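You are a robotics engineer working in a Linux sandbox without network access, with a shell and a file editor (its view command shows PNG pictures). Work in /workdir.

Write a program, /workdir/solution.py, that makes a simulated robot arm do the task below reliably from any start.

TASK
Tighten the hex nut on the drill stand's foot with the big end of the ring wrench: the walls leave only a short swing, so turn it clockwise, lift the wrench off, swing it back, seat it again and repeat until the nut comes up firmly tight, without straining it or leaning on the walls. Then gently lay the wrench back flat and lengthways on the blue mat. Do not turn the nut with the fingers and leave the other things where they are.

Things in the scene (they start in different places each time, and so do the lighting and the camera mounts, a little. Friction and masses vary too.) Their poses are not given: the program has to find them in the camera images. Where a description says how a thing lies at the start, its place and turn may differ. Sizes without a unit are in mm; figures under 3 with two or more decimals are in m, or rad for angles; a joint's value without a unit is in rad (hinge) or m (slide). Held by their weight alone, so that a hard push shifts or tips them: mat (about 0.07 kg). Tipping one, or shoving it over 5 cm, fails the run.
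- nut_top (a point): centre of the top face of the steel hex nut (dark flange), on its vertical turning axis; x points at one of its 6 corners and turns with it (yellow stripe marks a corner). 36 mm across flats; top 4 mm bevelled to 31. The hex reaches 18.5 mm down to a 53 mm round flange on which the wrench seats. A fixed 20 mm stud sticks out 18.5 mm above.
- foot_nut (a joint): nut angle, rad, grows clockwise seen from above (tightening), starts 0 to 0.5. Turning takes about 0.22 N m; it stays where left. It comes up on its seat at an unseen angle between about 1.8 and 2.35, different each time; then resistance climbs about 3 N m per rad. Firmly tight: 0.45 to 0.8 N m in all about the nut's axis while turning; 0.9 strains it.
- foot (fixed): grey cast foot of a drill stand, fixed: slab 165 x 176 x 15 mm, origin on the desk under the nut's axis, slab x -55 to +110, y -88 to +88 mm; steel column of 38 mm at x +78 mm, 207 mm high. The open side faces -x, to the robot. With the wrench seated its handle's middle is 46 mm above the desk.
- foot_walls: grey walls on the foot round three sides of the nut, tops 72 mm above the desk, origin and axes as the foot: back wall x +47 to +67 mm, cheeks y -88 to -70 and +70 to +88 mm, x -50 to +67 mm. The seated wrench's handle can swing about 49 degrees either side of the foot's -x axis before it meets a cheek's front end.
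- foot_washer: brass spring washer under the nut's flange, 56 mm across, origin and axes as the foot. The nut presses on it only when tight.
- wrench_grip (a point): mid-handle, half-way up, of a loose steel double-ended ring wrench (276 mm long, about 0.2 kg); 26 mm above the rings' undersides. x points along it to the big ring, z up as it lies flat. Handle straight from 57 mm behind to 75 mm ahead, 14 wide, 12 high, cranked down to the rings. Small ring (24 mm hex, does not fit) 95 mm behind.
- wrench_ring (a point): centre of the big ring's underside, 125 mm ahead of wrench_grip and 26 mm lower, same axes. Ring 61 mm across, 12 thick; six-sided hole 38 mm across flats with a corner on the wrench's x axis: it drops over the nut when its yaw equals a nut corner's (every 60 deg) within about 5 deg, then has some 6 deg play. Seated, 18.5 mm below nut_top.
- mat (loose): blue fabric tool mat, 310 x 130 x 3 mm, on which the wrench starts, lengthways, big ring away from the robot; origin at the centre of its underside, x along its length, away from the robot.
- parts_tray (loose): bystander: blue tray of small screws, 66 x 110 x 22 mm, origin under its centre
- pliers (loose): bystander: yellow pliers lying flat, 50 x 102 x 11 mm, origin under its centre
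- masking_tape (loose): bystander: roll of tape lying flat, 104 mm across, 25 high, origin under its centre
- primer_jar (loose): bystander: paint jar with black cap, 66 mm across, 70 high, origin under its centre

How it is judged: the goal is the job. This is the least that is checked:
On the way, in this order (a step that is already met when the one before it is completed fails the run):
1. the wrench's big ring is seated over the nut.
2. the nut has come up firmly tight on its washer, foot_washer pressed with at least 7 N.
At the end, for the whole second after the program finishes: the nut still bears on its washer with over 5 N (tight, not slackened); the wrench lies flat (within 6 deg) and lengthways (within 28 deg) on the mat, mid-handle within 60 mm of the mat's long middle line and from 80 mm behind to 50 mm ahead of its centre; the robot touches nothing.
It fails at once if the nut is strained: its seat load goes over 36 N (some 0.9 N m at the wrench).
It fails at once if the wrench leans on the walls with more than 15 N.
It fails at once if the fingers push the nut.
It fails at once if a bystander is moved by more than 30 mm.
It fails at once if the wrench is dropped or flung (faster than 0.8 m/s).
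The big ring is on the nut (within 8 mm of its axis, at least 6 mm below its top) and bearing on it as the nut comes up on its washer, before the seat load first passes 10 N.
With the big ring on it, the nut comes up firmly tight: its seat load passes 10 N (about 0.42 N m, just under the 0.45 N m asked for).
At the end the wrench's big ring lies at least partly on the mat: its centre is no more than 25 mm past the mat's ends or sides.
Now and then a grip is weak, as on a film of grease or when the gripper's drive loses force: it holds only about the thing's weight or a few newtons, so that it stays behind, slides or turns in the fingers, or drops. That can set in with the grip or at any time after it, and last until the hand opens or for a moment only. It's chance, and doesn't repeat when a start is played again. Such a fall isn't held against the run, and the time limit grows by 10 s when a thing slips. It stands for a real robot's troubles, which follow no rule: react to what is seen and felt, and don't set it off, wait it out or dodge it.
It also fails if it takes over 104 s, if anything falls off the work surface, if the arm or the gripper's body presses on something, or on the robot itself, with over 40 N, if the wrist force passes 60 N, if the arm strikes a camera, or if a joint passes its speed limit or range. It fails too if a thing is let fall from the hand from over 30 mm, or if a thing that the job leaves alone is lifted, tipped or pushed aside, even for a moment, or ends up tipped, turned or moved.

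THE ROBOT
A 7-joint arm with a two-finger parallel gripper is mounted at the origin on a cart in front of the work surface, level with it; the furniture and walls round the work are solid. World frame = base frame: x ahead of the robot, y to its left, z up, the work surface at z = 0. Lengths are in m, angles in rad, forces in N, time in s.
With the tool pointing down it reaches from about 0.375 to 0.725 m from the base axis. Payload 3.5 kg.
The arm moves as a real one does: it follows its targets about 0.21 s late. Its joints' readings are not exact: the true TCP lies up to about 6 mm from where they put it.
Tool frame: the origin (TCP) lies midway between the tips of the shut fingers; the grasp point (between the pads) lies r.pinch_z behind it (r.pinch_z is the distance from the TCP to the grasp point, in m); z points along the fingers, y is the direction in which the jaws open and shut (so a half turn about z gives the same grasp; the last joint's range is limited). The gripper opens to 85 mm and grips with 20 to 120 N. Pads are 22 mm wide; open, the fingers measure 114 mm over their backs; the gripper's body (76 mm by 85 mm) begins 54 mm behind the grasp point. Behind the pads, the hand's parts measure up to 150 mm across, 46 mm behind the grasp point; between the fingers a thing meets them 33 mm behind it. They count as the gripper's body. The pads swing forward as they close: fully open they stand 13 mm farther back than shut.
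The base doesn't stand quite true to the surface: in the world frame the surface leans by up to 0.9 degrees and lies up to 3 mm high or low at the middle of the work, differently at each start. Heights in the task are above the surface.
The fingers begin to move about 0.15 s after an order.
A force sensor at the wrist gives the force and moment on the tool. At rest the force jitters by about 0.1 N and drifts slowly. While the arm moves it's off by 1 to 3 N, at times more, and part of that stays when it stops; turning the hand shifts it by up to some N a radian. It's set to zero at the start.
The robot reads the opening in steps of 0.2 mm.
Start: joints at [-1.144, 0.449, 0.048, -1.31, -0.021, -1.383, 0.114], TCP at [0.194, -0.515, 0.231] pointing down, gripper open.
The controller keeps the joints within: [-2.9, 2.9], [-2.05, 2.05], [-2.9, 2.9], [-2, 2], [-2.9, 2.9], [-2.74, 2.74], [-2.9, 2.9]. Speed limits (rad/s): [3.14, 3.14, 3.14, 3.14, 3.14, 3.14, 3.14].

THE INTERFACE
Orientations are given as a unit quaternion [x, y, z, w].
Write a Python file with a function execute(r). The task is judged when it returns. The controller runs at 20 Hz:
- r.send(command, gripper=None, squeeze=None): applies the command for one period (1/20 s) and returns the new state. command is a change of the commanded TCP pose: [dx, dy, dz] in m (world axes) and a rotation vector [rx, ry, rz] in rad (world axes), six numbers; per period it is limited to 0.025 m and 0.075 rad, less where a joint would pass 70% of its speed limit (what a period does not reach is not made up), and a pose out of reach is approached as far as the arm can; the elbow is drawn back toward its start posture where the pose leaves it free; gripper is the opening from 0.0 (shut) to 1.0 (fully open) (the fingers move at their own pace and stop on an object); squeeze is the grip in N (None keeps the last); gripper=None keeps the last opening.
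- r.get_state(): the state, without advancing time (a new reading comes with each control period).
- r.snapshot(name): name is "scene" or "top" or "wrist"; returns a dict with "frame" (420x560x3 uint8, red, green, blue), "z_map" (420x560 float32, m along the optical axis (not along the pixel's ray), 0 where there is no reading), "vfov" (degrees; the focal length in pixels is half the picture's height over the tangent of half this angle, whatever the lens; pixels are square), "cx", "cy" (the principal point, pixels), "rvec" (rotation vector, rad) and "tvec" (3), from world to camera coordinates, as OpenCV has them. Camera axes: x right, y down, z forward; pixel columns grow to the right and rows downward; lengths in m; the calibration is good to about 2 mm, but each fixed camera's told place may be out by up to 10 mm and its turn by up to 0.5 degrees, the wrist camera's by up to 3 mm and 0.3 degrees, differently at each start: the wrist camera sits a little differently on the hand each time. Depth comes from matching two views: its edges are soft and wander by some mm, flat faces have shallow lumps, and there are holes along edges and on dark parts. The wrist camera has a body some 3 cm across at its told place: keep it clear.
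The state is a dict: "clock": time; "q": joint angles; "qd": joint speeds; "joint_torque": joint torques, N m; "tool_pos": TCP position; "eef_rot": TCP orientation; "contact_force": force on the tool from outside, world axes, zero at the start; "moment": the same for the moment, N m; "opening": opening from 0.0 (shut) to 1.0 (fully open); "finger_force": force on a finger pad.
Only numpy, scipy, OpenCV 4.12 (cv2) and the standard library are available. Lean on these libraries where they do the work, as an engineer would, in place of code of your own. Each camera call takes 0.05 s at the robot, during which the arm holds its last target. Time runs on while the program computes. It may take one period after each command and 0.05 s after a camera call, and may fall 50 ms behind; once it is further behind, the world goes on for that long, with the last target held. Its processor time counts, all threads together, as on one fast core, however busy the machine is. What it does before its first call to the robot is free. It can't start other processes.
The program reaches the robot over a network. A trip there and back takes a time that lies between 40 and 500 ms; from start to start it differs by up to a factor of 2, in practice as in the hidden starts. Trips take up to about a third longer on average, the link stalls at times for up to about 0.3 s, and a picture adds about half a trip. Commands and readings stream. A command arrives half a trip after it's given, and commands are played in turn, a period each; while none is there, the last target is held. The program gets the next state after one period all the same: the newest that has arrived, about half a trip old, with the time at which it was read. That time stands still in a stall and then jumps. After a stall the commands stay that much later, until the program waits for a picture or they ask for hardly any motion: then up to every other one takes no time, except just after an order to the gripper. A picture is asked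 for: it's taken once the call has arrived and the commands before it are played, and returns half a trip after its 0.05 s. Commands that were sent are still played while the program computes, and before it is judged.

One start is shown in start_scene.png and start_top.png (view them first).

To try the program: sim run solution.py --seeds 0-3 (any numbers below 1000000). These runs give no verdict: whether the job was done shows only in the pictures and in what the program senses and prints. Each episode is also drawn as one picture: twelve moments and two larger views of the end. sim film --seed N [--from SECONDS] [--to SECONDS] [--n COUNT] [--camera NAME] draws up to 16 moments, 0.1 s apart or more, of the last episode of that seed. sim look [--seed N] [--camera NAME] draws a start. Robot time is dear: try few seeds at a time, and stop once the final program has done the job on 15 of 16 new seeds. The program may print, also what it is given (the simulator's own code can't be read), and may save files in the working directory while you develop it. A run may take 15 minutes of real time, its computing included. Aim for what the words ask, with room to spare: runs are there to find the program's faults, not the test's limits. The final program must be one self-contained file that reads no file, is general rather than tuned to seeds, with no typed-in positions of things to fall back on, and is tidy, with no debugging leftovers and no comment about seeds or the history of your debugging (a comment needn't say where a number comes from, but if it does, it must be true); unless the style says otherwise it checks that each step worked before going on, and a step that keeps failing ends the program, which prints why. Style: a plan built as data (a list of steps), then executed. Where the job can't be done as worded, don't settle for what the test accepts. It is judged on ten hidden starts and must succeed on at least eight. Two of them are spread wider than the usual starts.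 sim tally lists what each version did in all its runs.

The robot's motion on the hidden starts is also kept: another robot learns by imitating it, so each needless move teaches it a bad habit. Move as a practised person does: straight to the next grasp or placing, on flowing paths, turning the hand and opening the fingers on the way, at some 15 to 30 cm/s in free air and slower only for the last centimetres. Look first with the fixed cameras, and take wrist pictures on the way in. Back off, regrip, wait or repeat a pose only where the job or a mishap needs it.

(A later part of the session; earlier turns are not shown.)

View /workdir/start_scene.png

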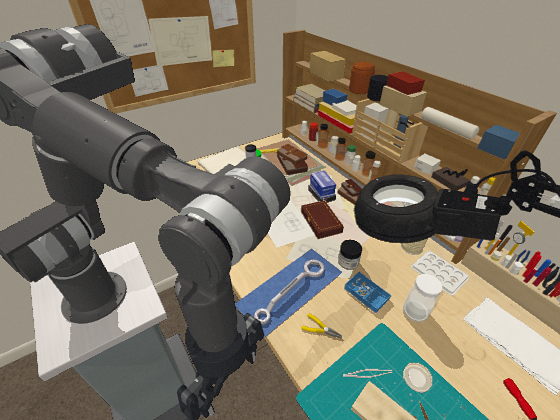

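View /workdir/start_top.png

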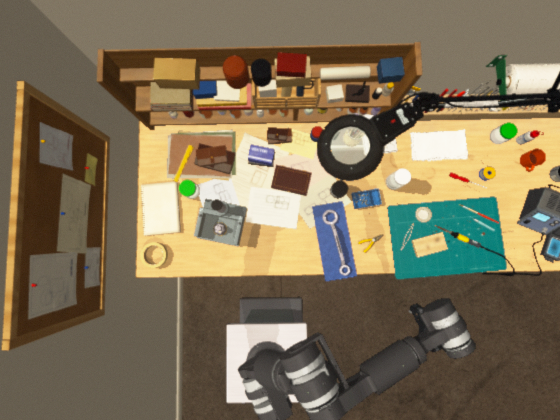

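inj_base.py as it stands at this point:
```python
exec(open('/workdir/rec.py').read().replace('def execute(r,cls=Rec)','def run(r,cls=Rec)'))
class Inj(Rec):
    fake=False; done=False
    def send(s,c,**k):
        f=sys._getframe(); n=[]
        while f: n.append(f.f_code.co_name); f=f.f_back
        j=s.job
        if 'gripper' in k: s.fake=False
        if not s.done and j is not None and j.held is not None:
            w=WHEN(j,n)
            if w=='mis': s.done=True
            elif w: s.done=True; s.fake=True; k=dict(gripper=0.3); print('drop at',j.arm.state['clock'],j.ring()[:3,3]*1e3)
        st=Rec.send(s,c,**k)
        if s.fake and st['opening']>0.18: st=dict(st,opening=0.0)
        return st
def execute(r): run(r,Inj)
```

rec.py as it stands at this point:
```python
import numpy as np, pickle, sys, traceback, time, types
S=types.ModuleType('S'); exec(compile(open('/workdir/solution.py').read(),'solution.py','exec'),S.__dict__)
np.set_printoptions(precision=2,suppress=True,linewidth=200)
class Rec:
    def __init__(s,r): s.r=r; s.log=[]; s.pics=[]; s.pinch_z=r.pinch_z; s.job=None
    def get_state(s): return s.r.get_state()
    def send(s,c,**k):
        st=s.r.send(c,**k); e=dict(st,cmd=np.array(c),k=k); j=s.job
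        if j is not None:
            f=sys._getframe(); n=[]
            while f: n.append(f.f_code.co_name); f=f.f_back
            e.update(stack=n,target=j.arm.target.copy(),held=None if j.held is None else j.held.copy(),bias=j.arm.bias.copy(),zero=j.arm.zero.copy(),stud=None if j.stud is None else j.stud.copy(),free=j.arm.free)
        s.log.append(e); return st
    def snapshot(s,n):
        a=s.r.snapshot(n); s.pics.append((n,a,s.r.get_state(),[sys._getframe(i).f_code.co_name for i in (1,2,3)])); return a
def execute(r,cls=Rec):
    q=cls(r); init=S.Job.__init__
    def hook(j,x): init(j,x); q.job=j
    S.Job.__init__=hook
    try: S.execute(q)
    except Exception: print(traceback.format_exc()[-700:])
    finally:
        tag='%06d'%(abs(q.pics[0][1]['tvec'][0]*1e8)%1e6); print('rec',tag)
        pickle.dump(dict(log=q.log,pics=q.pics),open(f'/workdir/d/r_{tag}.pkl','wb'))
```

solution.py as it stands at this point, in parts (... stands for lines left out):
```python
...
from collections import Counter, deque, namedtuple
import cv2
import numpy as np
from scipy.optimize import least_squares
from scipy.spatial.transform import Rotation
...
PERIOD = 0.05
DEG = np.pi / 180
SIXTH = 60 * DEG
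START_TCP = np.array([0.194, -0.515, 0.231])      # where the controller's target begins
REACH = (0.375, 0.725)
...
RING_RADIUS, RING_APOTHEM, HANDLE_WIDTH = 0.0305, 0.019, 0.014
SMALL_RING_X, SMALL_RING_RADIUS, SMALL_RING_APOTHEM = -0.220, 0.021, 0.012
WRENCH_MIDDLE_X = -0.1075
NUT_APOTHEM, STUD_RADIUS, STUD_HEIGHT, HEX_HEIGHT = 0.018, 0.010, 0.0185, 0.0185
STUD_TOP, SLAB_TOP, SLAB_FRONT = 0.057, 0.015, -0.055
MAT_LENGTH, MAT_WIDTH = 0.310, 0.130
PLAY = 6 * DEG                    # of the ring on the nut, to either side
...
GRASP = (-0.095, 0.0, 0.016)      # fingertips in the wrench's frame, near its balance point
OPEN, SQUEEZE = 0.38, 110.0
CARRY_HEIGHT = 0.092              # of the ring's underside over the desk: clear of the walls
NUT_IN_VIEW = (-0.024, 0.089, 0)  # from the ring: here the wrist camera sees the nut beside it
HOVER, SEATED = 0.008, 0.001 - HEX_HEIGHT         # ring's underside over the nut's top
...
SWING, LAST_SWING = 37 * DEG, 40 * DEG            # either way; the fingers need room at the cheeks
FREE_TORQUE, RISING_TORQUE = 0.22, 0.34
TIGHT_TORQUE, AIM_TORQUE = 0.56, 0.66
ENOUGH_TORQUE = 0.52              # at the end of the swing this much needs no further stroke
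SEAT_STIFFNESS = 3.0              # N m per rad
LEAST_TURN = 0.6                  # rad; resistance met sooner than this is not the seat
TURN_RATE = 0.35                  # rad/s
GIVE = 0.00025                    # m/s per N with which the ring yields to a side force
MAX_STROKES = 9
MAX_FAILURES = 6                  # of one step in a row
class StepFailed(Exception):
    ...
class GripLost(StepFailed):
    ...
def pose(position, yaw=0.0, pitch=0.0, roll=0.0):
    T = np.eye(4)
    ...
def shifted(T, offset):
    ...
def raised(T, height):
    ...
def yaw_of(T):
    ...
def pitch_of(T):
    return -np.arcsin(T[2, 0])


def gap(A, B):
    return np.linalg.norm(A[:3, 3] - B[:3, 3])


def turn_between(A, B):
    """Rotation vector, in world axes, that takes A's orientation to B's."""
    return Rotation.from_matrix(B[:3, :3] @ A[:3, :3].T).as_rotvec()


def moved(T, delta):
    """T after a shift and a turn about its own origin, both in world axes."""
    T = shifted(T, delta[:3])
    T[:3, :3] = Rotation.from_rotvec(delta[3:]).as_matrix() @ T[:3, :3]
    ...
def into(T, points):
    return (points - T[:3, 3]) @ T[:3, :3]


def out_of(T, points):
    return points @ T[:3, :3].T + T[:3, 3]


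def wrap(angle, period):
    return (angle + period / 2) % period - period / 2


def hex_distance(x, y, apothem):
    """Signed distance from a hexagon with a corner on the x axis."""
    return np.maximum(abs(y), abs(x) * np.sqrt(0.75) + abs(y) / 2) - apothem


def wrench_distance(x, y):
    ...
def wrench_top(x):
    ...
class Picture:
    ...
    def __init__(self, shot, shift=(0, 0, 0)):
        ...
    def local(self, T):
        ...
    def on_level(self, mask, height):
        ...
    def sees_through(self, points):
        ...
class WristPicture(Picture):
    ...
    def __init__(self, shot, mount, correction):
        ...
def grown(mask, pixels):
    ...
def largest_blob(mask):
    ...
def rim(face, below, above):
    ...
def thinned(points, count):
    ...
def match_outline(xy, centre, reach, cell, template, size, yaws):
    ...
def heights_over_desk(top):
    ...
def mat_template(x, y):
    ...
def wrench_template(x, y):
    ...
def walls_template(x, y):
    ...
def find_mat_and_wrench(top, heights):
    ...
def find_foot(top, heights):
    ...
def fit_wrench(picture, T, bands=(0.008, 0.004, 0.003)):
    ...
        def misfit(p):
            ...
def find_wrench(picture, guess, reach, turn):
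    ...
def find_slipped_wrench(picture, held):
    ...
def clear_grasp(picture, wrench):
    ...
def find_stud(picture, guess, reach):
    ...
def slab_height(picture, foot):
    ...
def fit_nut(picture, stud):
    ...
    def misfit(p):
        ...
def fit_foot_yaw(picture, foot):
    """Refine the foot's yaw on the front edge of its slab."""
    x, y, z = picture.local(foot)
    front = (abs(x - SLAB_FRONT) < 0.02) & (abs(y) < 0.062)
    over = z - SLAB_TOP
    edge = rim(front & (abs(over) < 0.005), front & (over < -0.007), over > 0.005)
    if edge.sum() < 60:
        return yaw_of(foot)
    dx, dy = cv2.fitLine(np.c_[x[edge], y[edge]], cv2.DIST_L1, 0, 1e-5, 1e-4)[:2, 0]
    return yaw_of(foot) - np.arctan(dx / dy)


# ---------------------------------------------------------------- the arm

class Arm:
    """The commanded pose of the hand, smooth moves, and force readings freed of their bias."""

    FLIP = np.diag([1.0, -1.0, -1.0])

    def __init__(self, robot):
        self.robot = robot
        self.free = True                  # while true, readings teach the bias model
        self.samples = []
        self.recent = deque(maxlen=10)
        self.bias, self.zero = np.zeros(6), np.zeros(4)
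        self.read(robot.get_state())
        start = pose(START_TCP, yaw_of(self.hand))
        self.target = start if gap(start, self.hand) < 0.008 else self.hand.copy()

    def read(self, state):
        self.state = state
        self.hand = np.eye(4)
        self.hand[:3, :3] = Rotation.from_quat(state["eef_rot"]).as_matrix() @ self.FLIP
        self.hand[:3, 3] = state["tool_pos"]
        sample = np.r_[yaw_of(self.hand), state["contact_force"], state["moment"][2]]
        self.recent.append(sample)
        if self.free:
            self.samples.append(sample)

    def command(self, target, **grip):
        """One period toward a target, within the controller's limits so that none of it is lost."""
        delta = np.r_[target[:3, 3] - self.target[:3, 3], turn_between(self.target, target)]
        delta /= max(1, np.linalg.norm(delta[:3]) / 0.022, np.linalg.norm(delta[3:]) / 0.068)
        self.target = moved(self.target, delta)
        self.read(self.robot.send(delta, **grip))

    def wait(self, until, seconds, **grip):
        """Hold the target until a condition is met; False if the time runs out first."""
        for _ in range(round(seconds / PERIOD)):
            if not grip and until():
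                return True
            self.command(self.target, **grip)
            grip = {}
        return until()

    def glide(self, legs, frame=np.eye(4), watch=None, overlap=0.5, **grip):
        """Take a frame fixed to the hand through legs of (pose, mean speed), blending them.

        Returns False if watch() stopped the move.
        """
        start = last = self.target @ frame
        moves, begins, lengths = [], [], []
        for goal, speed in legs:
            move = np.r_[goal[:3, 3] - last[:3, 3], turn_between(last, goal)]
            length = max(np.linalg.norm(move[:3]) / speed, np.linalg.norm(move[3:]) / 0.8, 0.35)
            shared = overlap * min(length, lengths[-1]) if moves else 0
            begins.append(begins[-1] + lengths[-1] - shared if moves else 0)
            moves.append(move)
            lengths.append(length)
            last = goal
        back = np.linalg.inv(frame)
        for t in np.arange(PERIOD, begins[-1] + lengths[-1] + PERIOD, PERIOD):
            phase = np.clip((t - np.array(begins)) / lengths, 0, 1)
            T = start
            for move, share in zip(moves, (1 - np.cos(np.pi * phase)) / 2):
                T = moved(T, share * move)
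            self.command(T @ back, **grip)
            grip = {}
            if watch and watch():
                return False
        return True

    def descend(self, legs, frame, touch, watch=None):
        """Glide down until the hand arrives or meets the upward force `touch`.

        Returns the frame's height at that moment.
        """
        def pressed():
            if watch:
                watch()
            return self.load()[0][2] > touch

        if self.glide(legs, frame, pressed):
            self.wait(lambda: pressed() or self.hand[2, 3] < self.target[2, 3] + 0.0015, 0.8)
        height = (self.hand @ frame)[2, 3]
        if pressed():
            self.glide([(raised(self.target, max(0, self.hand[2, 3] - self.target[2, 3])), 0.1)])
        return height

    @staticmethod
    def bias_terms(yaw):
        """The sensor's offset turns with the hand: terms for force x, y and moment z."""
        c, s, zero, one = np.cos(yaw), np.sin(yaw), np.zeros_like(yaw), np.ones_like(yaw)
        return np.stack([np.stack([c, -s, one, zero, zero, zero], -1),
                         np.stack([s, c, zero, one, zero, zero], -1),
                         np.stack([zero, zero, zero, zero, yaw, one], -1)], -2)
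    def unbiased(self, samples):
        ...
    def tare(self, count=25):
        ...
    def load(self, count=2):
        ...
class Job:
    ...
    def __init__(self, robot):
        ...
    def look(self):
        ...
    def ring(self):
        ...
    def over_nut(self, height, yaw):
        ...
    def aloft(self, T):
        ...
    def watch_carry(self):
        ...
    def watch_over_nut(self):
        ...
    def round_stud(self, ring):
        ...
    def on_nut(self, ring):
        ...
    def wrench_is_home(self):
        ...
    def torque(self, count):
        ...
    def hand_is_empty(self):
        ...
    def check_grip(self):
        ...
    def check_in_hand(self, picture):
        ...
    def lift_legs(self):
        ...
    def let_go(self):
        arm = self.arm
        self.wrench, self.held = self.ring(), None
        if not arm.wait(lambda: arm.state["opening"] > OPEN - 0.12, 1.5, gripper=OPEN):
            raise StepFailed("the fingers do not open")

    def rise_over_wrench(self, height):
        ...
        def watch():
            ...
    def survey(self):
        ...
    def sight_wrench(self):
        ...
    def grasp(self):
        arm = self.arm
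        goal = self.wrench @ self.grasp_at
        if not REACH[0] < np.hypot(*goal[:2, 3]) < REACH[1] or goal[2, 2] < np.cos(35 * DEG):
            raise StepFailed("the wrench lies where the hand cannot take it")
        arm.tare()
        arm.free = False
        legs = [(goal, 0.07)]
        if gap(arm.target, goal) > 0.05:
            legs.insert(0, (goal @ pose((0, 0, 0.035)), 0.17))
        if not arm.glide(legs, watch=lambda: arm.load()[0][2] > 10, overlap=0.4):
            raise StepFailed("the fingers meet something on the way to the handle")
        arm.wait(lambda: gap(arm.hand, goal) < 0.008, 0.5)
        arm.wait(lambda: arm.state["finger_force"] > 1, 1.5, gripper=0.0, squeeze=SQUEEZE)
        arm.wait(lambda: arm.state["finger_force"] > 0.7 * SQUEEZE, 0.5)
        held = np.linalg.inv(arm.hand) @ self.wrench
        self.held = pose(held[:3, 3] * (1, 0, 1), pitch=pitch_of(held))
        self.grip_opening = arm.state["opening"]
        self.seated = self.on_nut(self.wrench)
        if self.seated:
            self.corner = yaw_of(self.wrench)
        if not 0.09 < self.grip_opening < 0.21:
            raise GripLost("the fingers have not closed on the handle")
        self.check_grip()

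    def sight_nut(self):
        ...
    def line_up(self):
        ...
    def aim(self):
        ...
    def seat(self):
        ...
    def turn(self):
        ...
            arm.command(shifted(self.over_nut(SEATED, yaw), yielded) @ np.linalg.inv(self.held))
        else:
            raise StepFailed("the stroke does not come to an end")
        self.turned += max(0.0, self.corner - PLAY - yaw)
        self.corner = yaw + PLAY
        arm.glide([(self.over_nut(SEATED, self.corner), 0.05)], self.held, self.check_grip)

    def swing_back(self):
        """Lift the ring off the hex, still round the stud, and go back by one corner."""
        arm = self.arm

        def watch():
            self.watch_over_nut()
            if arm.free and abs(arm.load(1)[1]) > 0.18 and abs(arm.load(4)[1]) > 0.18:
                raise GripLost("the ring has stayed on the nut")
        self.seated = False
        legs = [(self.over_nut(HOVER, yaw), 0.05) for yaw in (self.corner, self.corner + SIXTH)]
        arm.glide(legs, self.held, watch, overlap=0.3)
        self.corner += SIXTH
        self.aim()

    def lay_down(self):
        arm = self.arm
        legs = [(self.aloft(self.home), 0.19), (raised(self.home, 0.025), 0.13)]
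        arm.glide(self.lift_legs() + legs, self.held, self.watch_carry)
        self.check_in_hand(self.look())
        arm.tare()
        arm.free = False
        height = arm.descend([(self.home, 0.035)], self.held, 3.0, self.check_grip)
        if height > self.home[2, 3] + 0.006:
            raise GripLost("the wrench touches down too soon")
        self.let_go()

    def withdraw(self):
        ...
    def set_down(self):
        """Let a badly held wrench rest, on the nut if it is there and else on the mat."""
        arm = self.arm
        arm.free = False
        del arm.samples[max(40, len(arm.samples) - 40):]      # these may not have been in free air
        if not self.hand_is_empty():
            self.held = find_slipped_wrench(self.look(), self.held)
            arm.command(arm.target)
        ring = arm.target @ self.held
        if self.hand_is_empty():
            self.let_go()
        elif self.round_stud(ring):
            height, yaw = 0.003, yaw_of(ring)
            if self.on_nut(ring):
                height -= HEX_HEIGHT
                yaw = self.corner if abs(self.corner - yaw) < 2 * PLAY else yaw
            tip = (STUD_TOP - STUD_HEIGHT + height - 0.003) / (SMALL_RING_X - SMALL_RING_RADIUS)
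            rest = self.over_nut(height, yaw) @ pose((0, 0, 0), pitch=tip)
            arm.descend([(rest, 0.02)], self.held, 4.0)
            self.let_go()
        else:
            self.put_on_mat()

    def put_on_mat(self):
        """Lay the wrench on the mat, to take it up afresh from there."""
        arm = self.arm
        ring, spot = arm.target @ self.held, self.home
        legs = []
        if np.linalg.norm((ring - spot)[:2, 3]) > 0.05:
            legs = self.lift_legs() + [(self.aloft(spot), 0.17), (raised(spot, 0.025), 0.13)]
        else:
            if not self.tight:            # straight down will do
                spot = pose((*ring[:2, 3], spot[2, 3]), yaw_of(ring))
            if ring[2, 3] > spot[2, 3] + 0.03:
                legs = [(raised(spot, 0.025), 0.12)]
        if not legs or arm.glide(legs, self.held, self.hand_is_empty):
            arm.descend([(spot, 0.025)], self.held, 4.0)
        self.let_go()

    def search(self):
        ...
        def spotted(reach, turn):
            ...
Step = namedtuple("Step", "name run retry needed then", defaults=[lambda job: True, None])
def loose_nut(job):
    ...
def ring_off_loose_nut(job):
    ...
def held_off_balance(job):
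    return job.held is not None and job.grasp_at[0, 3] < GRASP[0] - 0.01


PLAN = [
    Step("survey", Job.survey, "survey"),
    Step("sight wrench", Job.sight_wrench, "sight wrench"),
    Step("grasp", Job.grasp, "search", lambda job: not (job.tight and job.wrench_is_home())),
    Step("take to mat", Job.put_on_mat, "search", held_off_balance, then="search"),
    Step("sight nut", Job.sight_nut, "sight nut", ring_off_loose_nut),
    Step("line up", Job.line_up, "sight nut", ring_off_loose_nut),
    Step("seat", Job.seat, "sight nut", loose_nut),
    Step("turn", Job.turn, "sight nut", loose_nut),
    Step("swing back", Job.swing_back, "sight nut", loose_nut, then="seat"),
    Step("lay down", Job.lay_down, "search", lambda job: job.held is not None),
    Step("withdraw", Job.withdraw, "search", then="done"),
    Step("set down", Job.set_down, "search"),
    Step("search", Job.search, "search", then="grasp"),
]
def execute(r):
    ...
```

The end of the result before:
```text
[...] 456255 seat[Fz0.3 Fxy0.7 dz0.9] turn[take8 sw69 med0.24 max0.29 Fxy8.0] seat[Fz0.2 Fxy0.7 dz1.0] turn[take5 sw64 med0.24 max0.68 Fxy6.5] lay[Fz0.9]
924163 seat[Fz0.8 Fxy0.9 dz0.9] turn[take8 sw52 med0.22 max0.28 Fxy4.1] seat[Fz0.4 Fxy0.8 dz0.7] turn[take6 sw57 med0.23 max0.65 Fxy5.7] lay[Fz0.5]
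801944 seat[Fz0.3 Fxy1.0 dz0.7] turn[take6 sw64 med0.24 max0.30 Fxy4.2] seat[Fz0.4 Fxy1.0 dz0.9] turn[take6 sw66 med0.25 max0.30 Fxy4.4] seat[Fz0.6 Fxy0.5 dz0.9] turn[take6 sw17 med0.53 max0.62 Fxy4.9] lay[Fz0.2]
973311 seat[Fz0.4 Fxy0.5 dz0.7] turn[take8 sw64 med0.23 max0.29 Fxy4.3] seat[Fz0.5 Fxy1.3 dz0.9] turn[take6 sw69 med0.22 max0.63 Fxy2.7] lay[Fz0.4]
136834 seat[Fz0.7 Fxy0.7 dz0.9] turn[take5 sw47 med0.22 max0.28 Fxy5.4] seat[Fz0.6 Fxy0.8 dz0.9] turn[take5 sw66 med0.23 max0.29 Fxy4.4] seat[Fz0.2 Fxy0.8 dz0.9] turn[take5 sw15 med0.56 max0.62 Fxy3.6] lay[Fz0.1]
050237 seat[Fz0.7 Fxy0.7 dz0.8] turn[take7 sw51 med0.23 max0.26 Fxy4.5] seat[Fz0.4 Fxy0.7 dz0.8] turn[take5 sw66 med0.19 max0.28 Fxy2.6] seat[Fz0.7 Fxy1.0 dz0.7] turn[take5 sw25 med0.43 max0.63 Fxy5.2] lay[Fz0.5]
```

```bash
cd /workdir; sim run solution.py --seeds 308-315 | tee o2.txt | grep -v 'printed'; sim film --seed 308 --from 7 --to 26 --n 12 --camera wrist; python3 - <<'E'
import cv2,re,numpy as np
fs=re.findall(r'picture: (\S+)',open('/workdir/o.txt').read()+open('/workdir/o2.txt').read()); print(len(fs))
import glob
ims=[cv2.imread(f) for f in fs]; ims=[cv2.resize(i[675:],None,fx=.45,fy=.45,interpolation=cv2.INTER_AREA) for i in ims]
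while len(ims)%3: ims.append(ims[0]*0)
cv2.imwrite('/workdir/d/a.png',np.vstack([np.hstack(ims[i:i+3]) for i in range(0,len(ims),3)]))
E
sim tally | tail -8
```

```text
seed 308: ran (37.05 s, 0.12 s of it while the program computed)
  peaks (forces smoothed over 0.04 s; joint_speed as a share of its limit): {'wrist_N': 18.05, 'joint_speed': 0.42}
    7.7 s, line up: the fingers have lost their hold on the wrench
    Done: the nut is tight after 2 strokes and the wrench is back on the mat.
seed 309: ran (35.23 s, 0.12 s of it while the program computed)
  peaks (forces smoothed over 0.04 s; joint_speed as a share of its limit): {'wrist_N': 7.18, 'joint_speed': 0.42}
    Done: the nut is tight after 3 strokes and the wrench is back on the mat.
seed 310: stopped at 6.02 s: the force at the wrist passed 60 N (6.02 s, 0.11 s of it while the program computed)
  peaks (forces smoothed over 0.04 s; joint_speed as a share of its limit): {'wrist_N': 60.43, 'joint_speed': 0.17}
    4.7 s, sight nut: the fingers have lost their hold on the wrench
seed 311: ran (32.37 s, 0.12 s of it while the program computed)
  peaks (forces smoothed over 0.04 s; joint_speed as a share of its limit): {'wrist_N': 6.65, 'joint_speed': 0.43}
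    Done: the nut is tight after 3 strokes and the wrench is back on the mat.
seed 312: ran (29.9 s, 0.09 s of it while the program computed)
  peaks (forces smoothed over 0.04 s; joint_speed as a share of its limit): {'wrist_N': 5.19, 'joint_speed': 0.48}
    Done: the nut is tight after 2 strokes and the wrench is back on the mat.
seed 313: ran (26.78 s, 0.11 s of it while the program computed)
  peaks (forces smoothed over 0.04 s; joint_speed as a share of its limit): {'wrist_N': 8.73, 'joint_speed': 0.43}
    Done: the nut is tight after 2 strokes and the wrench is back on the mat.
seed 314: ran (29.2 s, 0.11 s of it while the program computed)
  peaks (forces smoothed over 0.04 s; joint_speed as a share of its limit): {'wrist_N': 5.08, 'joint_speed': 0.41}
    Done: the nut is tight after 2 strokes and the wrench is back on the mat.
seed 315: ran (34.48 s, 0.09 s of it while the program computed)
  peaks (forces smoothed over 0.04 s; joint_speed as a share of its limit): {'wrist_N': 6.49, 'joint_speed': 0.41}
    Done: the nut is tight after 3 strokes and the wrench is back on the mat.
seed 308 drawn, picture: /workdir/pics/film_68_308.png
seed 309 drawn, picture: /workdir/pics/film_68_309.png
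seed 310 drawn, picture: /workdir/pics/film_68_310.png
seed 311 drawn, picture: /workdir/pics/film_68_311.png
seed 312 drawn, picture: /workdir/pics/film_68_312.png
seed 313 drawn, picture: /workdir/pics/film_68_313.png
seed 314 drawn, picture: /workdir/pics/film_68_314.png
seed 315 drawn, picture: /workdir/pics/film_68_315.png
8 run
picture: /workdir/pics/part_0_308.png
16
version 6, inj_c.py: 1 runs, on seeds 8; peak wrist force 18 N, highest fall 10 mm, largest shift of a thing to be left alone 0 mm
version 7, inj_d.py: 1 runs, on seeds 9; peak wrist force 16 N, highest fall 16 mm, largest shift of a thing to be left alone 0 mm
version 8, inj_e.py: 2 runs, on seeds 10; peak wrist force 30 N, highest fall 0 mm, largest shift of a thing to be left alone 0 mm
version 9, inj_f.py: 2 runs, on seeds 11; peak wrist force 20 N, highest fall 58 mm, largest shift of a thing to be left alone 0 mm
version 10, inj_g.py: 2 runs, on seeds 12; peak wrist force 15 N, highest fall 0 mm, largest shift of a thing to be left alone 0 mm
version 11, probe3.py: 24 runs, on seeds 100-123; peak wrist force 0 N, highest fall 0 mm, largest shift of a thing to be left alone 0 mm
version 12, inj_h.py: 1 runs, on seeds 3; peak wrist force 22 N, highest fall 0 mm, largest shift of a thing to be left alone 0 mm
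version 13, solution.py as it stands: 8 runs, on seeds 308-315; peak wrist force 60 N, highest fall 0 mm, largest shift of a thing to be left alone 0 mm
```

```bash
cd /workdir; sim film --seed 310 --from 4.3 --to 6.0 --n 12 --camera wrist; sim film --seed 310 --from 4.3 --to 6.0 --n 12 --camera scene
```

View /workdir/pics/film_68_310.png

View /workdir/pics/part_0_308.png

```text
picture: /workdir/pics/part_1_310.png
picture: /workdir/pics/part_2_310.png
```

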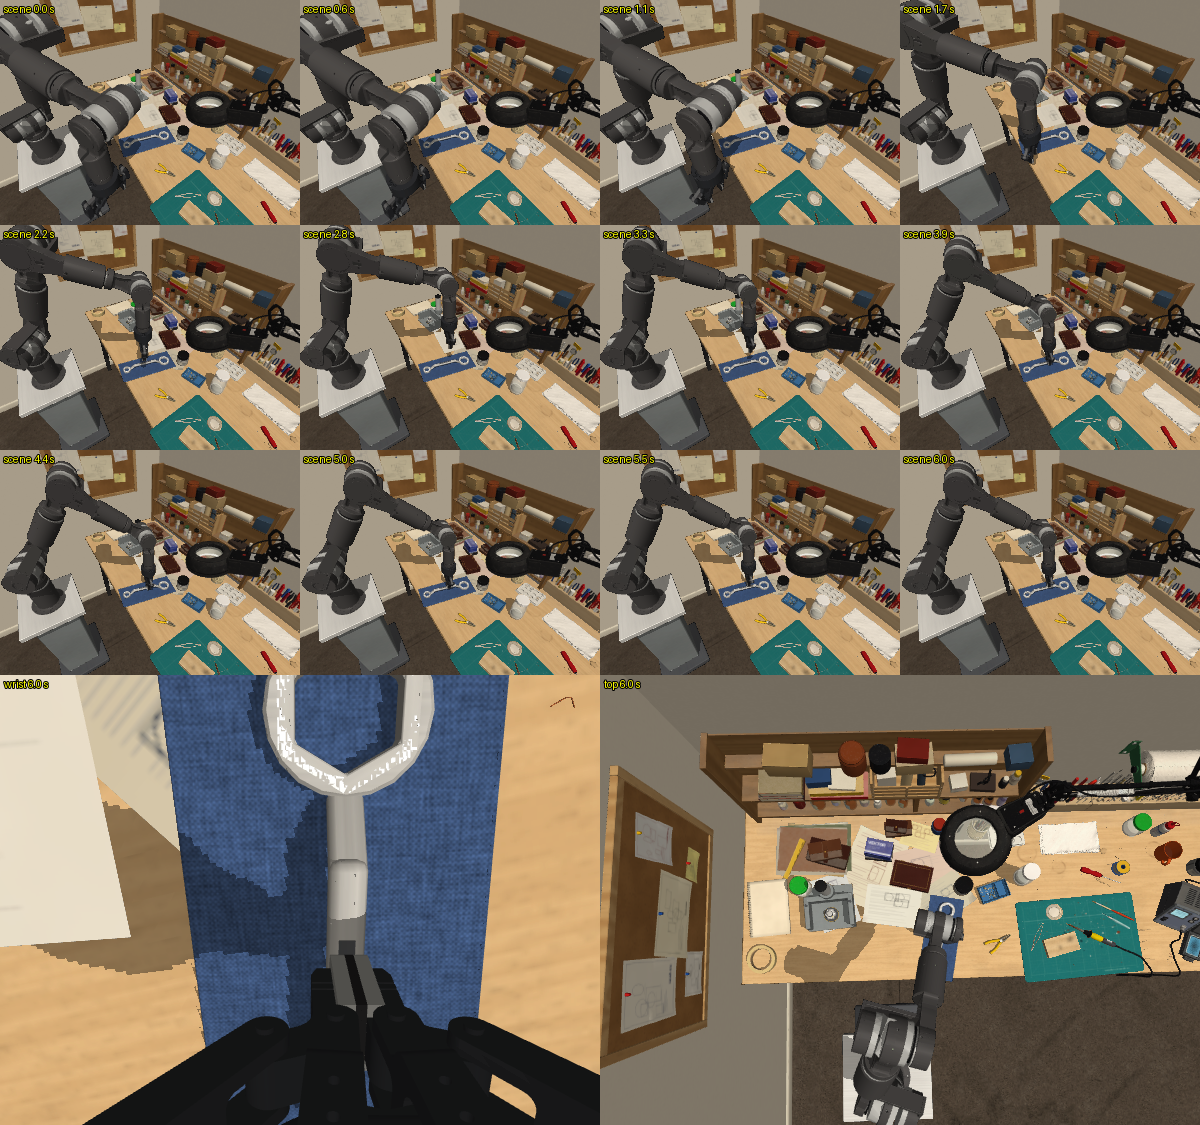

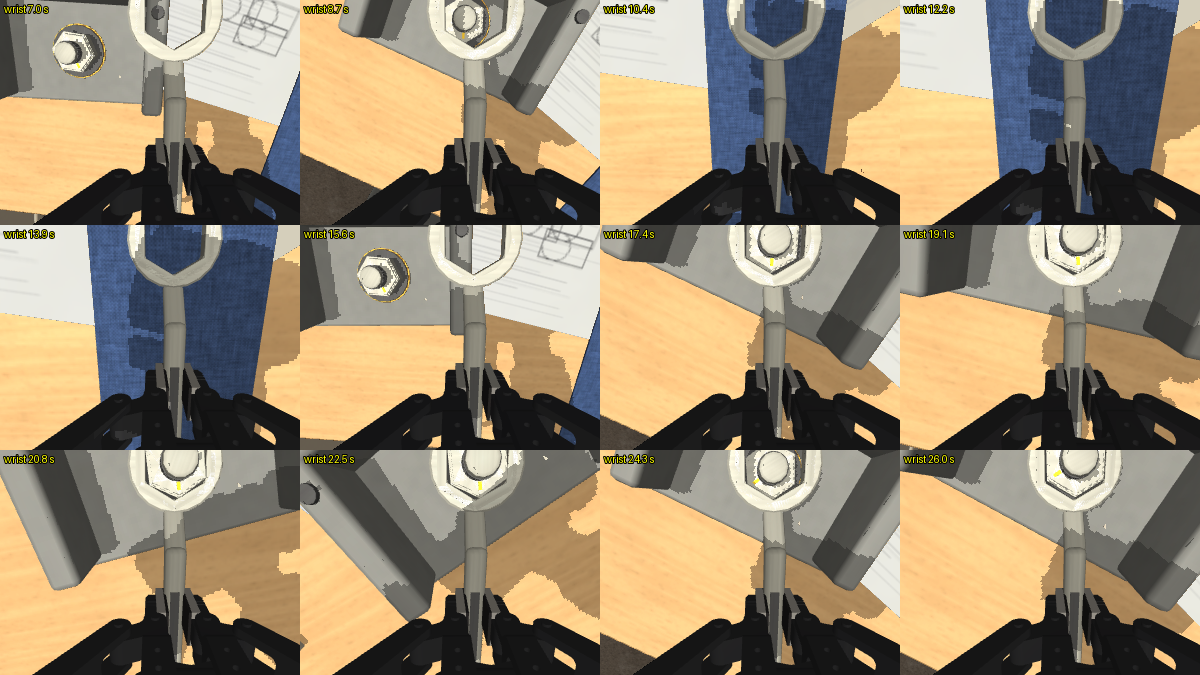

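```bash
cd /workdir; python3 - <<'E'
s=open('solution.py').read()
def rp(a,b,n=1):
    global s
    assert s.count(a)==n,(a,s.count(a))
    s=s.replace(a,b)
def between(a,b,new):
    global s
    i=s.index(a); j=s.index(b,i); s=s[:i]+new+s[j:]
rp('''def turn_between(A, B):
    """Rotation vector, in world axes, that takes A's orientation to B's."""
    return Rotation.from_matrix(B[:3, :3] @ A[:3, :3].T).as_rotvec()
''','''def move_between(A, B):
    """The shift and the rotation vector, in world axes, that take the pose A to B."""
    return np.r_[B[:3, 3] - A[:3, 3], Rotation.from_matrix(B[:3, :3] @ A[:3, :3].T).as_rotvec()]
''')
rp("np.r_[target[:3, 3] - self.target[:3, 3], turn_between(self.target, target)]","move_between(self.target, target)")
rp("np.r_[goal[:3, 3] - last[:3, 3], turn_between(last, goal)]","move_between(last, goal)")
between('    def descend(','    @staticmethod','''    def lag(self):
        """How far the hand is above its target."""
        return self.hand[2, 3] - self.target[2, 3]

    def stop_sinking(self):
        if self.lag() > 0.002:
            self.command(raised(self.target, self.lag()))

    def descend(self, legs, frame, touch, watch):
        """Glide down until the hand arrives or meets the upward force `touch`.

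        Returns the frame's height at that moment.
        """
        def pressed():
            watch()
            return self.load()[0][2] > touch

        if self.glide(legs, frame, pressed):
            self.wait(lambda: pressed() or self.lag() < 0.0015, 0.8)
        height = (self.hand @ frame)[2, 3]
        self.stop_sinking()
        return height

    def feel_down(self, goal, frame, stop):
        """Lower the hand, never leading it by enough to press hard on what it may meet."""
        start = self.target
        move = move_between(start, goal @ np.linalg.inv(frame))
        length = max(np.linalg.norm(move[:3]), 0.05 * np.linalg.norm(move[3:]), 0.001)
        done = 0.0
        for _ in range(round(6 / PERIOD)):
            if stop() or self.load()[0][2] > 4 or (done == 1 and self.lag() < 0.0015):
                break
            done = min(1.0, done + np.clip((0.005 - self.lag()) / 2, 0, 0.001) / length)
            self.command(moved(start, done * move))
        self.stop_sinking()

''')
rp('''        arm.free = False
        del arm.samples''','''        arm.free = False
        arm.stop_sinking()
        del arm.samples''')
rp("arm.descend([(rest, 0.02)], self.held, 4.0)","arm.feel_down(rest, self.held, self.hand_is_empty)")
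rp("arm.descend([(spot, 0.025)], self.held, 4.0)","arm.feel_down(spot, self.held, self.hand_is_empty)")
rp('''            self.command(raised(self.target, self.lag()))''','''            self.command(raised(self.target, self.lag()))''')
rp('''        if not legs or arm.glide(legs, self.held, self.hand_is_empty):
''','''        if not legs or arm.glide(legs, self.held, self.hand_is_empty):
            arm.wait(lambda: arm.lag() < 0.005, 0.8)
''')
rp('''        arm = self.arm
        self.wrench, self.held = self.ring(), None
''','''        arm = self.arm
        arm.stop_sinking()
        self.wrench, self.held = self.ring(), None
''')
rp('''        self.stop_sinking()

    @staticmethod''','''
    @staticmethod''')
open('solution.py','w').write(s)
E
cat > inj_i.py <<'E'
exec(open('/workdir/rec.py').read().replace('def execute(r,cls=Rec)','def run(r,cls=Rec)'))
class Inj(Rec):
    # wrench stays behind, fingers shut above it, and the readings hide that for as long as possible
    ph=0; n=0
    def send(s,c,**k):
        f=sys._getframe(); n=[]
        while f: n.append(f.f_code.co_name); f=f.f_back
        if s.ph==0 and 'sight_nut' in n: s.ph=1; k=dict(gripper=0.25)
        if s.ph==1: s.n+=1
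        if s.ph==1 and 'feel_down' in n: s.ph=2; k=dict(gripper=0.0)
        if 'let_go' in n: s.ph=3
        st=Rec.send(s,c,**k)
        if s.ph in (1,2): st=dict(st,opening=0.135,finger_force=110. if s.n<6 else 40.)
        return st
def execute(r): run(r,Inj)
E
cat > inj_j.py <<'E'
exec(open('/workdir/rec.py').read().replace('def execute(r,cls=Rec)','def run(r,cls=Rec)'))
class Inj(Rec):
    # a weak reading mid-stroke, mid-swing and on the way home
    seen=(); weak=False; n=0
    def send(s,c,**k):
        f=sys._getframe(); n=[]
        while f: n.append(f.f_code.co_name); f=f.f_back
        for name,after in (('turn',30),('swing_back',18),('lay_down',32)):
            if name in n and name not in s.seen and not s.weak:
                s.n+=1
                if s.n>after: s.seen+=(name,); s.weak=True; s.n=0
        if 'let_go' in n: s.weak=False
        st=Rec.send(s,c,**k)
        return dict(st,finger_force=30.) if s.weak else st
def execute(r): run(r,Inj)
E
sim run inj_i.py --seeds 310; sim run inj_j.py --seeds 310
```

```text
seed 310: ran (37.43 s, 0.61 s of it while the program computed)
  peaks (forces smoothed over 0.04 s; joint_speed as a share of its limit): {'wrist_N': 31.09, 'joint_speed': 0.42}
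  printed:
    5.0 s, sight nut: the fingers have lost their hold on the wrench
    Done: the nut is tight after 2 strokes and the wrench is back on the mat.
    rec 421910
seed 310 drawn, picture: /workdir/pics/film_69_310.png
1 run
seed 310: ran (43.04 s, 0.96 s of it while the program computed)
  peaks (forces smoothed over 0.04 s; joint_speed as a share of its limit): {'wrist_N': 11.2, 'joint_speed': 0.34}
  printed:
    11.6 s, turn: the fingers have lost their hold on the wrench
    18.3 s, swing back: the fingers have lost their hold on the wrench
    28.5 s, turn: the fingers have lost their hold on the wrench
    35.0 s, lay down: the fingers have lost their hold on the wrench
    Done: the nut is tight after 4 strokes and the wrench is back on the mat.
    rec 421910
seed 310 drawn, picture: /workdir/pics/film_70_310.png
1 run
```

```bash
cd /workdir; python3 rep.py 421910 | head -1; md5sum solution.py; sim run rec.py --seeds 400-407 | tee o.txt | grep -v 'drawn\|printed\| rec '; python3 rep.py $(grep -o 'rec [0-9]*' o.txt | cut -c5-) | grep -v 'stud corr'
```

```text
421910 seat[Fz0.6 Fxy1.2 dz1.0] turn[take5 sw20 med0.25 max0.27 Fxy3.5] seat[Fz6.5 Fxy2.6 dz1.7] turn[take2 sw40 med0.20 max0.30 Fxy5.1] seat[Fz0.4 Fxy1.0 dz0.8] turn[take4 sw32 med0.25 max0.29 Fxy4.5] seat[Fz11.1 Fxy3.7 dz1.8] turn[take2 sw22 med0.44 max0.59 Fxy6.8] lay[Fz-1.2]
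a93c9b044f2331f4449cf460f31a5bbb  solution.py
seed 400: ran (35.06 s, 0.57 s of it while the program computed)
  peaks (forces smoothed over 0.04 s; joint_speed as a share of its limit): {'wrist_N': 8.2, 'joint_speed': 0.42}
    Done: the nut is tight after 3 strokes and the wrench is back on the mat.
seed 401: ran (35.68 s, 0.74 s of it while the program computed)
  peaks (forces smoothed over 0.04 s; joint_speed as a share of its limit): {'wrist_N': 13.66, 'joint_speed': 0.43}
    10.3 s, turn: the fingers have lost their hold on the wrench
    Done: the nut is tight after 4 strokes and the wrench is back on the mat.
seed 402: ran (26.05 s, 0.49 s of it while the program computed)
  peaks (forces smoothed over 0.04 s; joint_speed as a share of its limit): {'wrist_N': 5.12, 'joint_speed': 0.42}
    Done: the nut is tight after 2 strokes and the wrench is back on the mat.
seed 403: ran (36.24 s, 0.56 s of it while the program computed)
  peaks (forces smoothed over 0.04 s; joint_speed as a share of its limit): {'wrist_N': 5.66, 'joint_speed': 0.43}
    Done: the nut is tight after 3 strokes and the wrench is back on the mat.
seed 404: ran (28.36 s, 0.47 s of it while the program computed)
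  peaks (forces smoothed over 0.04 s; joint_speed as a share of its limit): {'wrist_N': 6.65, 'joint_speed': 0.42}
    Done: the nut is tight after 2 strokes and the wrench is back on the mat.
seed 405: ran (35.31 s, 0.5 s of it while the program computed)
  peaks (forces smoothed over 0.04 s; joint_speed as a share of its limit): {'wrist_N': 7.31, 'joint_speed': 0.42}
    Done: the nut is tight after 3 strokes and the wrench is back on the mat.
seed 406: ran (27.47 s, 0.39 s of it while the program computed)
  peaks (forces smoothed over 0.04 s; joint_speed as a share of its limit): {'wrist_N': 6.82, 'joint_speed': 0.42}
    Done: the nut is tight after 2 strokes and the wrench is back on the mat.
seed 407: ran (30.77 s, 0.51 s of it while the program computed)
  peaks (forces smoothed over 0.04 s; joint_speed as a share of its limit): {'wrist_N': 6.24, 'joint_speed': 0.42}
    Done: the nut is tight after 2 strokes and the wrench is back on the mat.
8 run
324044 seat[Fz0.5 Fxy0.7 dz0.9] turn[take6 sw70 med0.21 max0.30 Fxy3.5] seat[Fz0.1 Fxy0.8 dz1.0] turn[take5 sw66 med0.21 max0.26 Fxy6.1] seat[Fz1.2 Fxy0.7 dz1.2] turn[take5 sw25 med0.46 max0.63 Fxy4.6] lay[Fz0.3]
998061 seat[Fz0.8 Fxy0.7 dz0.9] turn[take7 sw25 med0.24 max0.28 Fxy2.3] seat[Fz13.1 Fxy4.6 dz0.9] turn[take3 sw27 med0.23 max0.29 Fxy4.0] seat[Fz1.1 Fxy2.0 dz1.4] turn[take6 sw66 med0.25 max0.35 Fxy5.7] seat[Fz1.0 Fxy1.0 dz1.3] turn[take5 sw14 med0.54 max0.63 Fxy5.2] lay[Fz0.3]
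851746 seat[Fz0.7 Fxy1.0 dz0.9] turn[take6 sw48 med0.22 max0.27 Fxy2.2] seat[Fz0.5 Fxy1.0 dz1.1] turn[take5 sw54 med0.27 max0.62 Fxy4.9] lay[Fz0.5]
428134 seat[Fz0.6 Fxy0.6 dz0.9] turn[take8 sw58 med0.24 max0.29 Fxy3.2] seat[Fz0.5 Fxy0.7 dz0.8] turn[take6 sw66 med0.24 max0.38 Fxy3.7] seat[Fz2.9 Fxy2.6 dz0.8] turn[take4 sw12 med0.55 max0.66 Fxy5.4] lay[Fz0.2]
658665 seat[Fz0.8 Fxy0.8 dz0.9] turn[take8 sw64 med0.20 max0.27 Fxy2.6] seat[Fz0.4 Fxy0.8 dz1.0] turn[take5 sw68 med0.26 max0.66 Fxy6.3] lay[Fz0.4]
234707 seat[Fz0.8 Fxy0.6 dz0.9] turn[take9 sw59 med0.20 max0.26 Fxy3.1] seat[Fz0.2 Fxy0.9 dz1.0] turn[take6 sw69 med0.24 max0.57 Fxy5.0] seat[Fz1.2 Fxy1.4 dz1.3] turn[take0 sw6 med0.57 max0.59 Fxy6.9] lay[Fz0.9]
203987 seat[Fz0.9 Fxy0.5 dz0.8] turn[take8 sw55 med0.22 max0.28 Fxy3.7] seat[Fz0.4 Fxy0.8 dz0.9] turn[take6 sw60 med0.26 max0.66 Fxy6.0] lay[Fz0.1]
930994 seat[Fz0.7 Fxy0.7 dz0.9] turn[take5 sw70 med0.25 max0.30 Fxy3.9] seat[Fz0.3 Fxy0.6 dz1.1] turn[take5 sw63 med0.27 max0.63 Fxy4.4] lay[Fz0.3]
```

```bash
cd /workdir; sim run solution.py --seeds 408-415 | tee o2.txt | grep -v 'printed\|drawn'; python3 - <<'E'
import cv2,re,numpy as np
fs=re.findall(r'picture: (\S+)',open('/workdir/o.txt').read()+open('/workdir/o2.txt').read())
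ims=[cv2.resize(cv2.imread(f)[675:],None,fx=.48,fy=.48,interpolation=cv2.INTER_AREA) for f in fs]
while len(ims)%3: ims.append(ims[0]*0)
cv2.imwrite('/workdir/d/a.png',np.vstack([np.hstack(ims[i:i+3]) for i in range(0,len(ims),3)]))
E
sim tally | tail -6; md5sum solution.py; grep -n 'print(\|open(\|seed' solution.py; python3 - <<'E'
import ast,re
s=open('/workdir/solution.py').read(); t=ast.parse(s)
names=[n.name for n in ast.walk(t) if isinstance(n,(ast.FunctionDef,ast.ClassDef))]+[n.id for n in ast.walk(t) if isinstance(n,ast.Name) and n.id.isupper()]
print('unused',{n for n in names if len(re.findall(r'\b'+n+r'\b',s))<2})
E
```

View /workdir/d/a.png

```text
seed 408: ran (34.35 s, 0.11 s of it while the program computed)
  peaks (forces smoothed over 0.04 s; joint_speed as a share of its limit): {'wrist_N': 4.74, 'joint_speed': 0.41}
    Done: the nut is tight after 3 strokes and the wrench is back on the mat.
seed 409: ran (27.13 s, 0.11 s of it while the program computed)
  peaks (forces smoothed over 0.04 s; joint_speed as a share of its limit): {'wrist_N': 7.94, 'joint_speed': 0.42}
    Done: the nut is tight after 2 strokes and the wrench is back on the mat.
seed 410: ran (31.83 s, 0.11 s of it while the program computed)
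  peaks (forces smoothed over 0.04 s; joint_speed as a share of its limit): {'wrist_N': 5.76, 'joint_speed': 0.41}
    Done: the nut is tight after 3 strokes and the wrench is back on the mat.
seed 411: ran (28.12 s, 0.11 s of it while the program computed)
  peaks (forces smoothed over 0.04 s; joint_speed as a share of its limit): {'wrist_N': 5.07, 'joint_speed': 0.44}
    Done: the nut is tight after 2 strokes and the wrench is back on the mat.
seed 412: ran (33.99 s, 0.1 s of it while the program computed)
  peaks (forces smoothed over 0.04 s; joint_speed as a share of its limit): {'wrist_N': 8.53, 'joint_speed': 0.43}
    4.9 s, sight nut: the fingers have lost their hold on the wrench
    Done: the nut is tight after 2 strokes and the wrench is back on the mat.
seed 413: ran (32.12 s, 0.09 s of it while the program computed)
  peaks (forces smoothed over 0.04 s; joint_speed as a share of its limit): {'wrist_N': 6.88, 'joint_speed': 0.43}
    Done: the nut is tight after 3 strokes and the wrench is back on the mat.
seed 414: ran (29.84 s, 0.09 s of it while the program computed)
  peaks (forces smoothed over 0.04 s; joint_speed as a share of its limit): {'wrist_N': 4.44, 'joint_speed': 0.42}
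    Done: the nut is tight after 2 strokes and the wrench is back on the mat.
seed 415: ran (40.0 s, 0.11 s of it while the program computed)
  peaks (forces smoothed over 0.04 s; joint_speed as a share of its limit): {'wrist_N': 12.71, 'joint_speed': 0.43}
    5.3 s, sight nut: the fingers have lost their hold on the wrench
    8.0 s, sight nut: the fingers have lost their hold on the wrench
    Done: the nut is tight after 3 strokes and the wrench is back on the mat.
8 run
version 11, probe3.py: 24 runs, on seeds 100-123; peak wrist force 0 N, highest fall 0 mm, largest shift of a thing to be left alone 0 mm
version 12, inj_h.py: 1 runs, on seeds 3; peak wrist force 22 N, highest fall 0 mm, largest shift of a thing to be left alone 0 mm
version 13, solution.py: 8 runs, on seeds 308-315; peak wrist force 60 N, highest fall 0 mm, largest shift of a thing to be left alone 0 mm
version 14, inj_i.py: 1 runs, on seeds 310; peak wrist force 31 N, highest fall 0 mm, largest shift of a thing to be left alone 0 mm
version 15, inj_j.py: 1 runs, on seeds 310; peak wrist force 11 N, highest fall 1 mm, largest shift of a thing to be left alone 0 mm
version 16, solution.py as it stands: 8 runs, on seeds 408-415; peak wrist force 13 N, highest fall 0 mm, largest shift of a thing to be left alone 0 mm
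a93c9b044f2331f4449cf460f31a5bbb  solution.py
970:            print(f"{job.arm.state['clock']:.1f} s, {name}: {failure}")
972:                print(f"Giving up: '{name}' keeps failing.")
976:    print(f"Done: the nut is tight after {job.strokes} strokes and the wrench is back on the mat.")
unused {'wrap', 'execute'}
```

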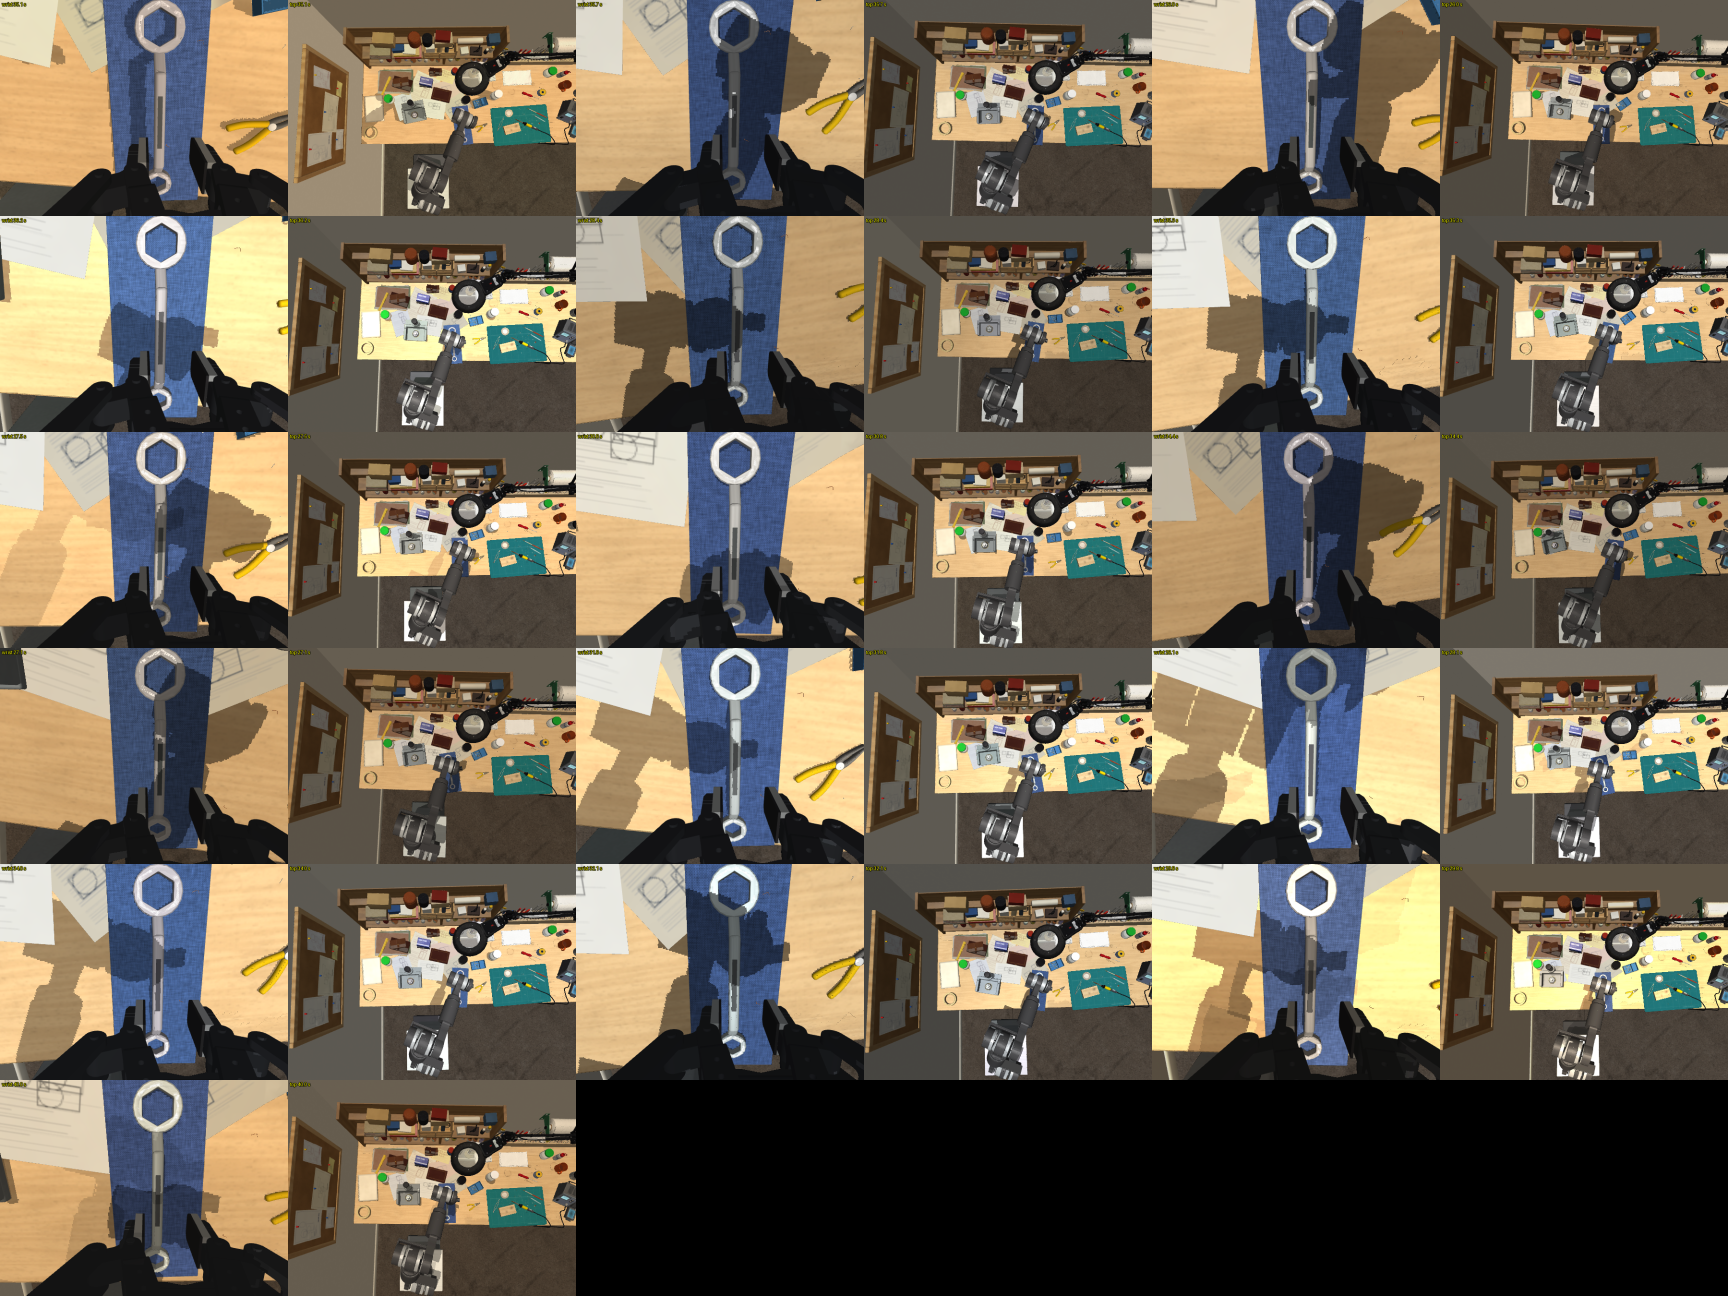

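```bash
cd /workdir; python3 - <<'E'
s=open('solution.py').read()
a='''def wrap(angle, period):
    return (angle + period / 2) % period - period / 2


'''
assert s.count(a)==1; open('solution.py','w').write(s.replace(a,''))
E
python3 -c "import solution; print([s.name for s in solution.PLAN])"; grep -c 'wrap' solution.py; grep -o 'def [a-z_]*' solution.py | sort | uniq -d; wc -l solution.py; sim tally | grep 'rec.py'; mkdir -p dev; mv inj_*.py probe*.py t[0-9]*.py u.py pl.py pics.py rep.py rec.py old.py o.txt o2.txt d dev/; ls
```

```text
['survey', 'sight wrench', 'grasp', 'take to mat', 'sight nut', 'line up', 'seat', 'turn', 'swing back', 'lay down', 'withdraw', 'set down', 'search']
0
def __init__
def misfit
def watch
972 solution.py
dev
pics
solution.py
start_scene.png
start_top.png
```

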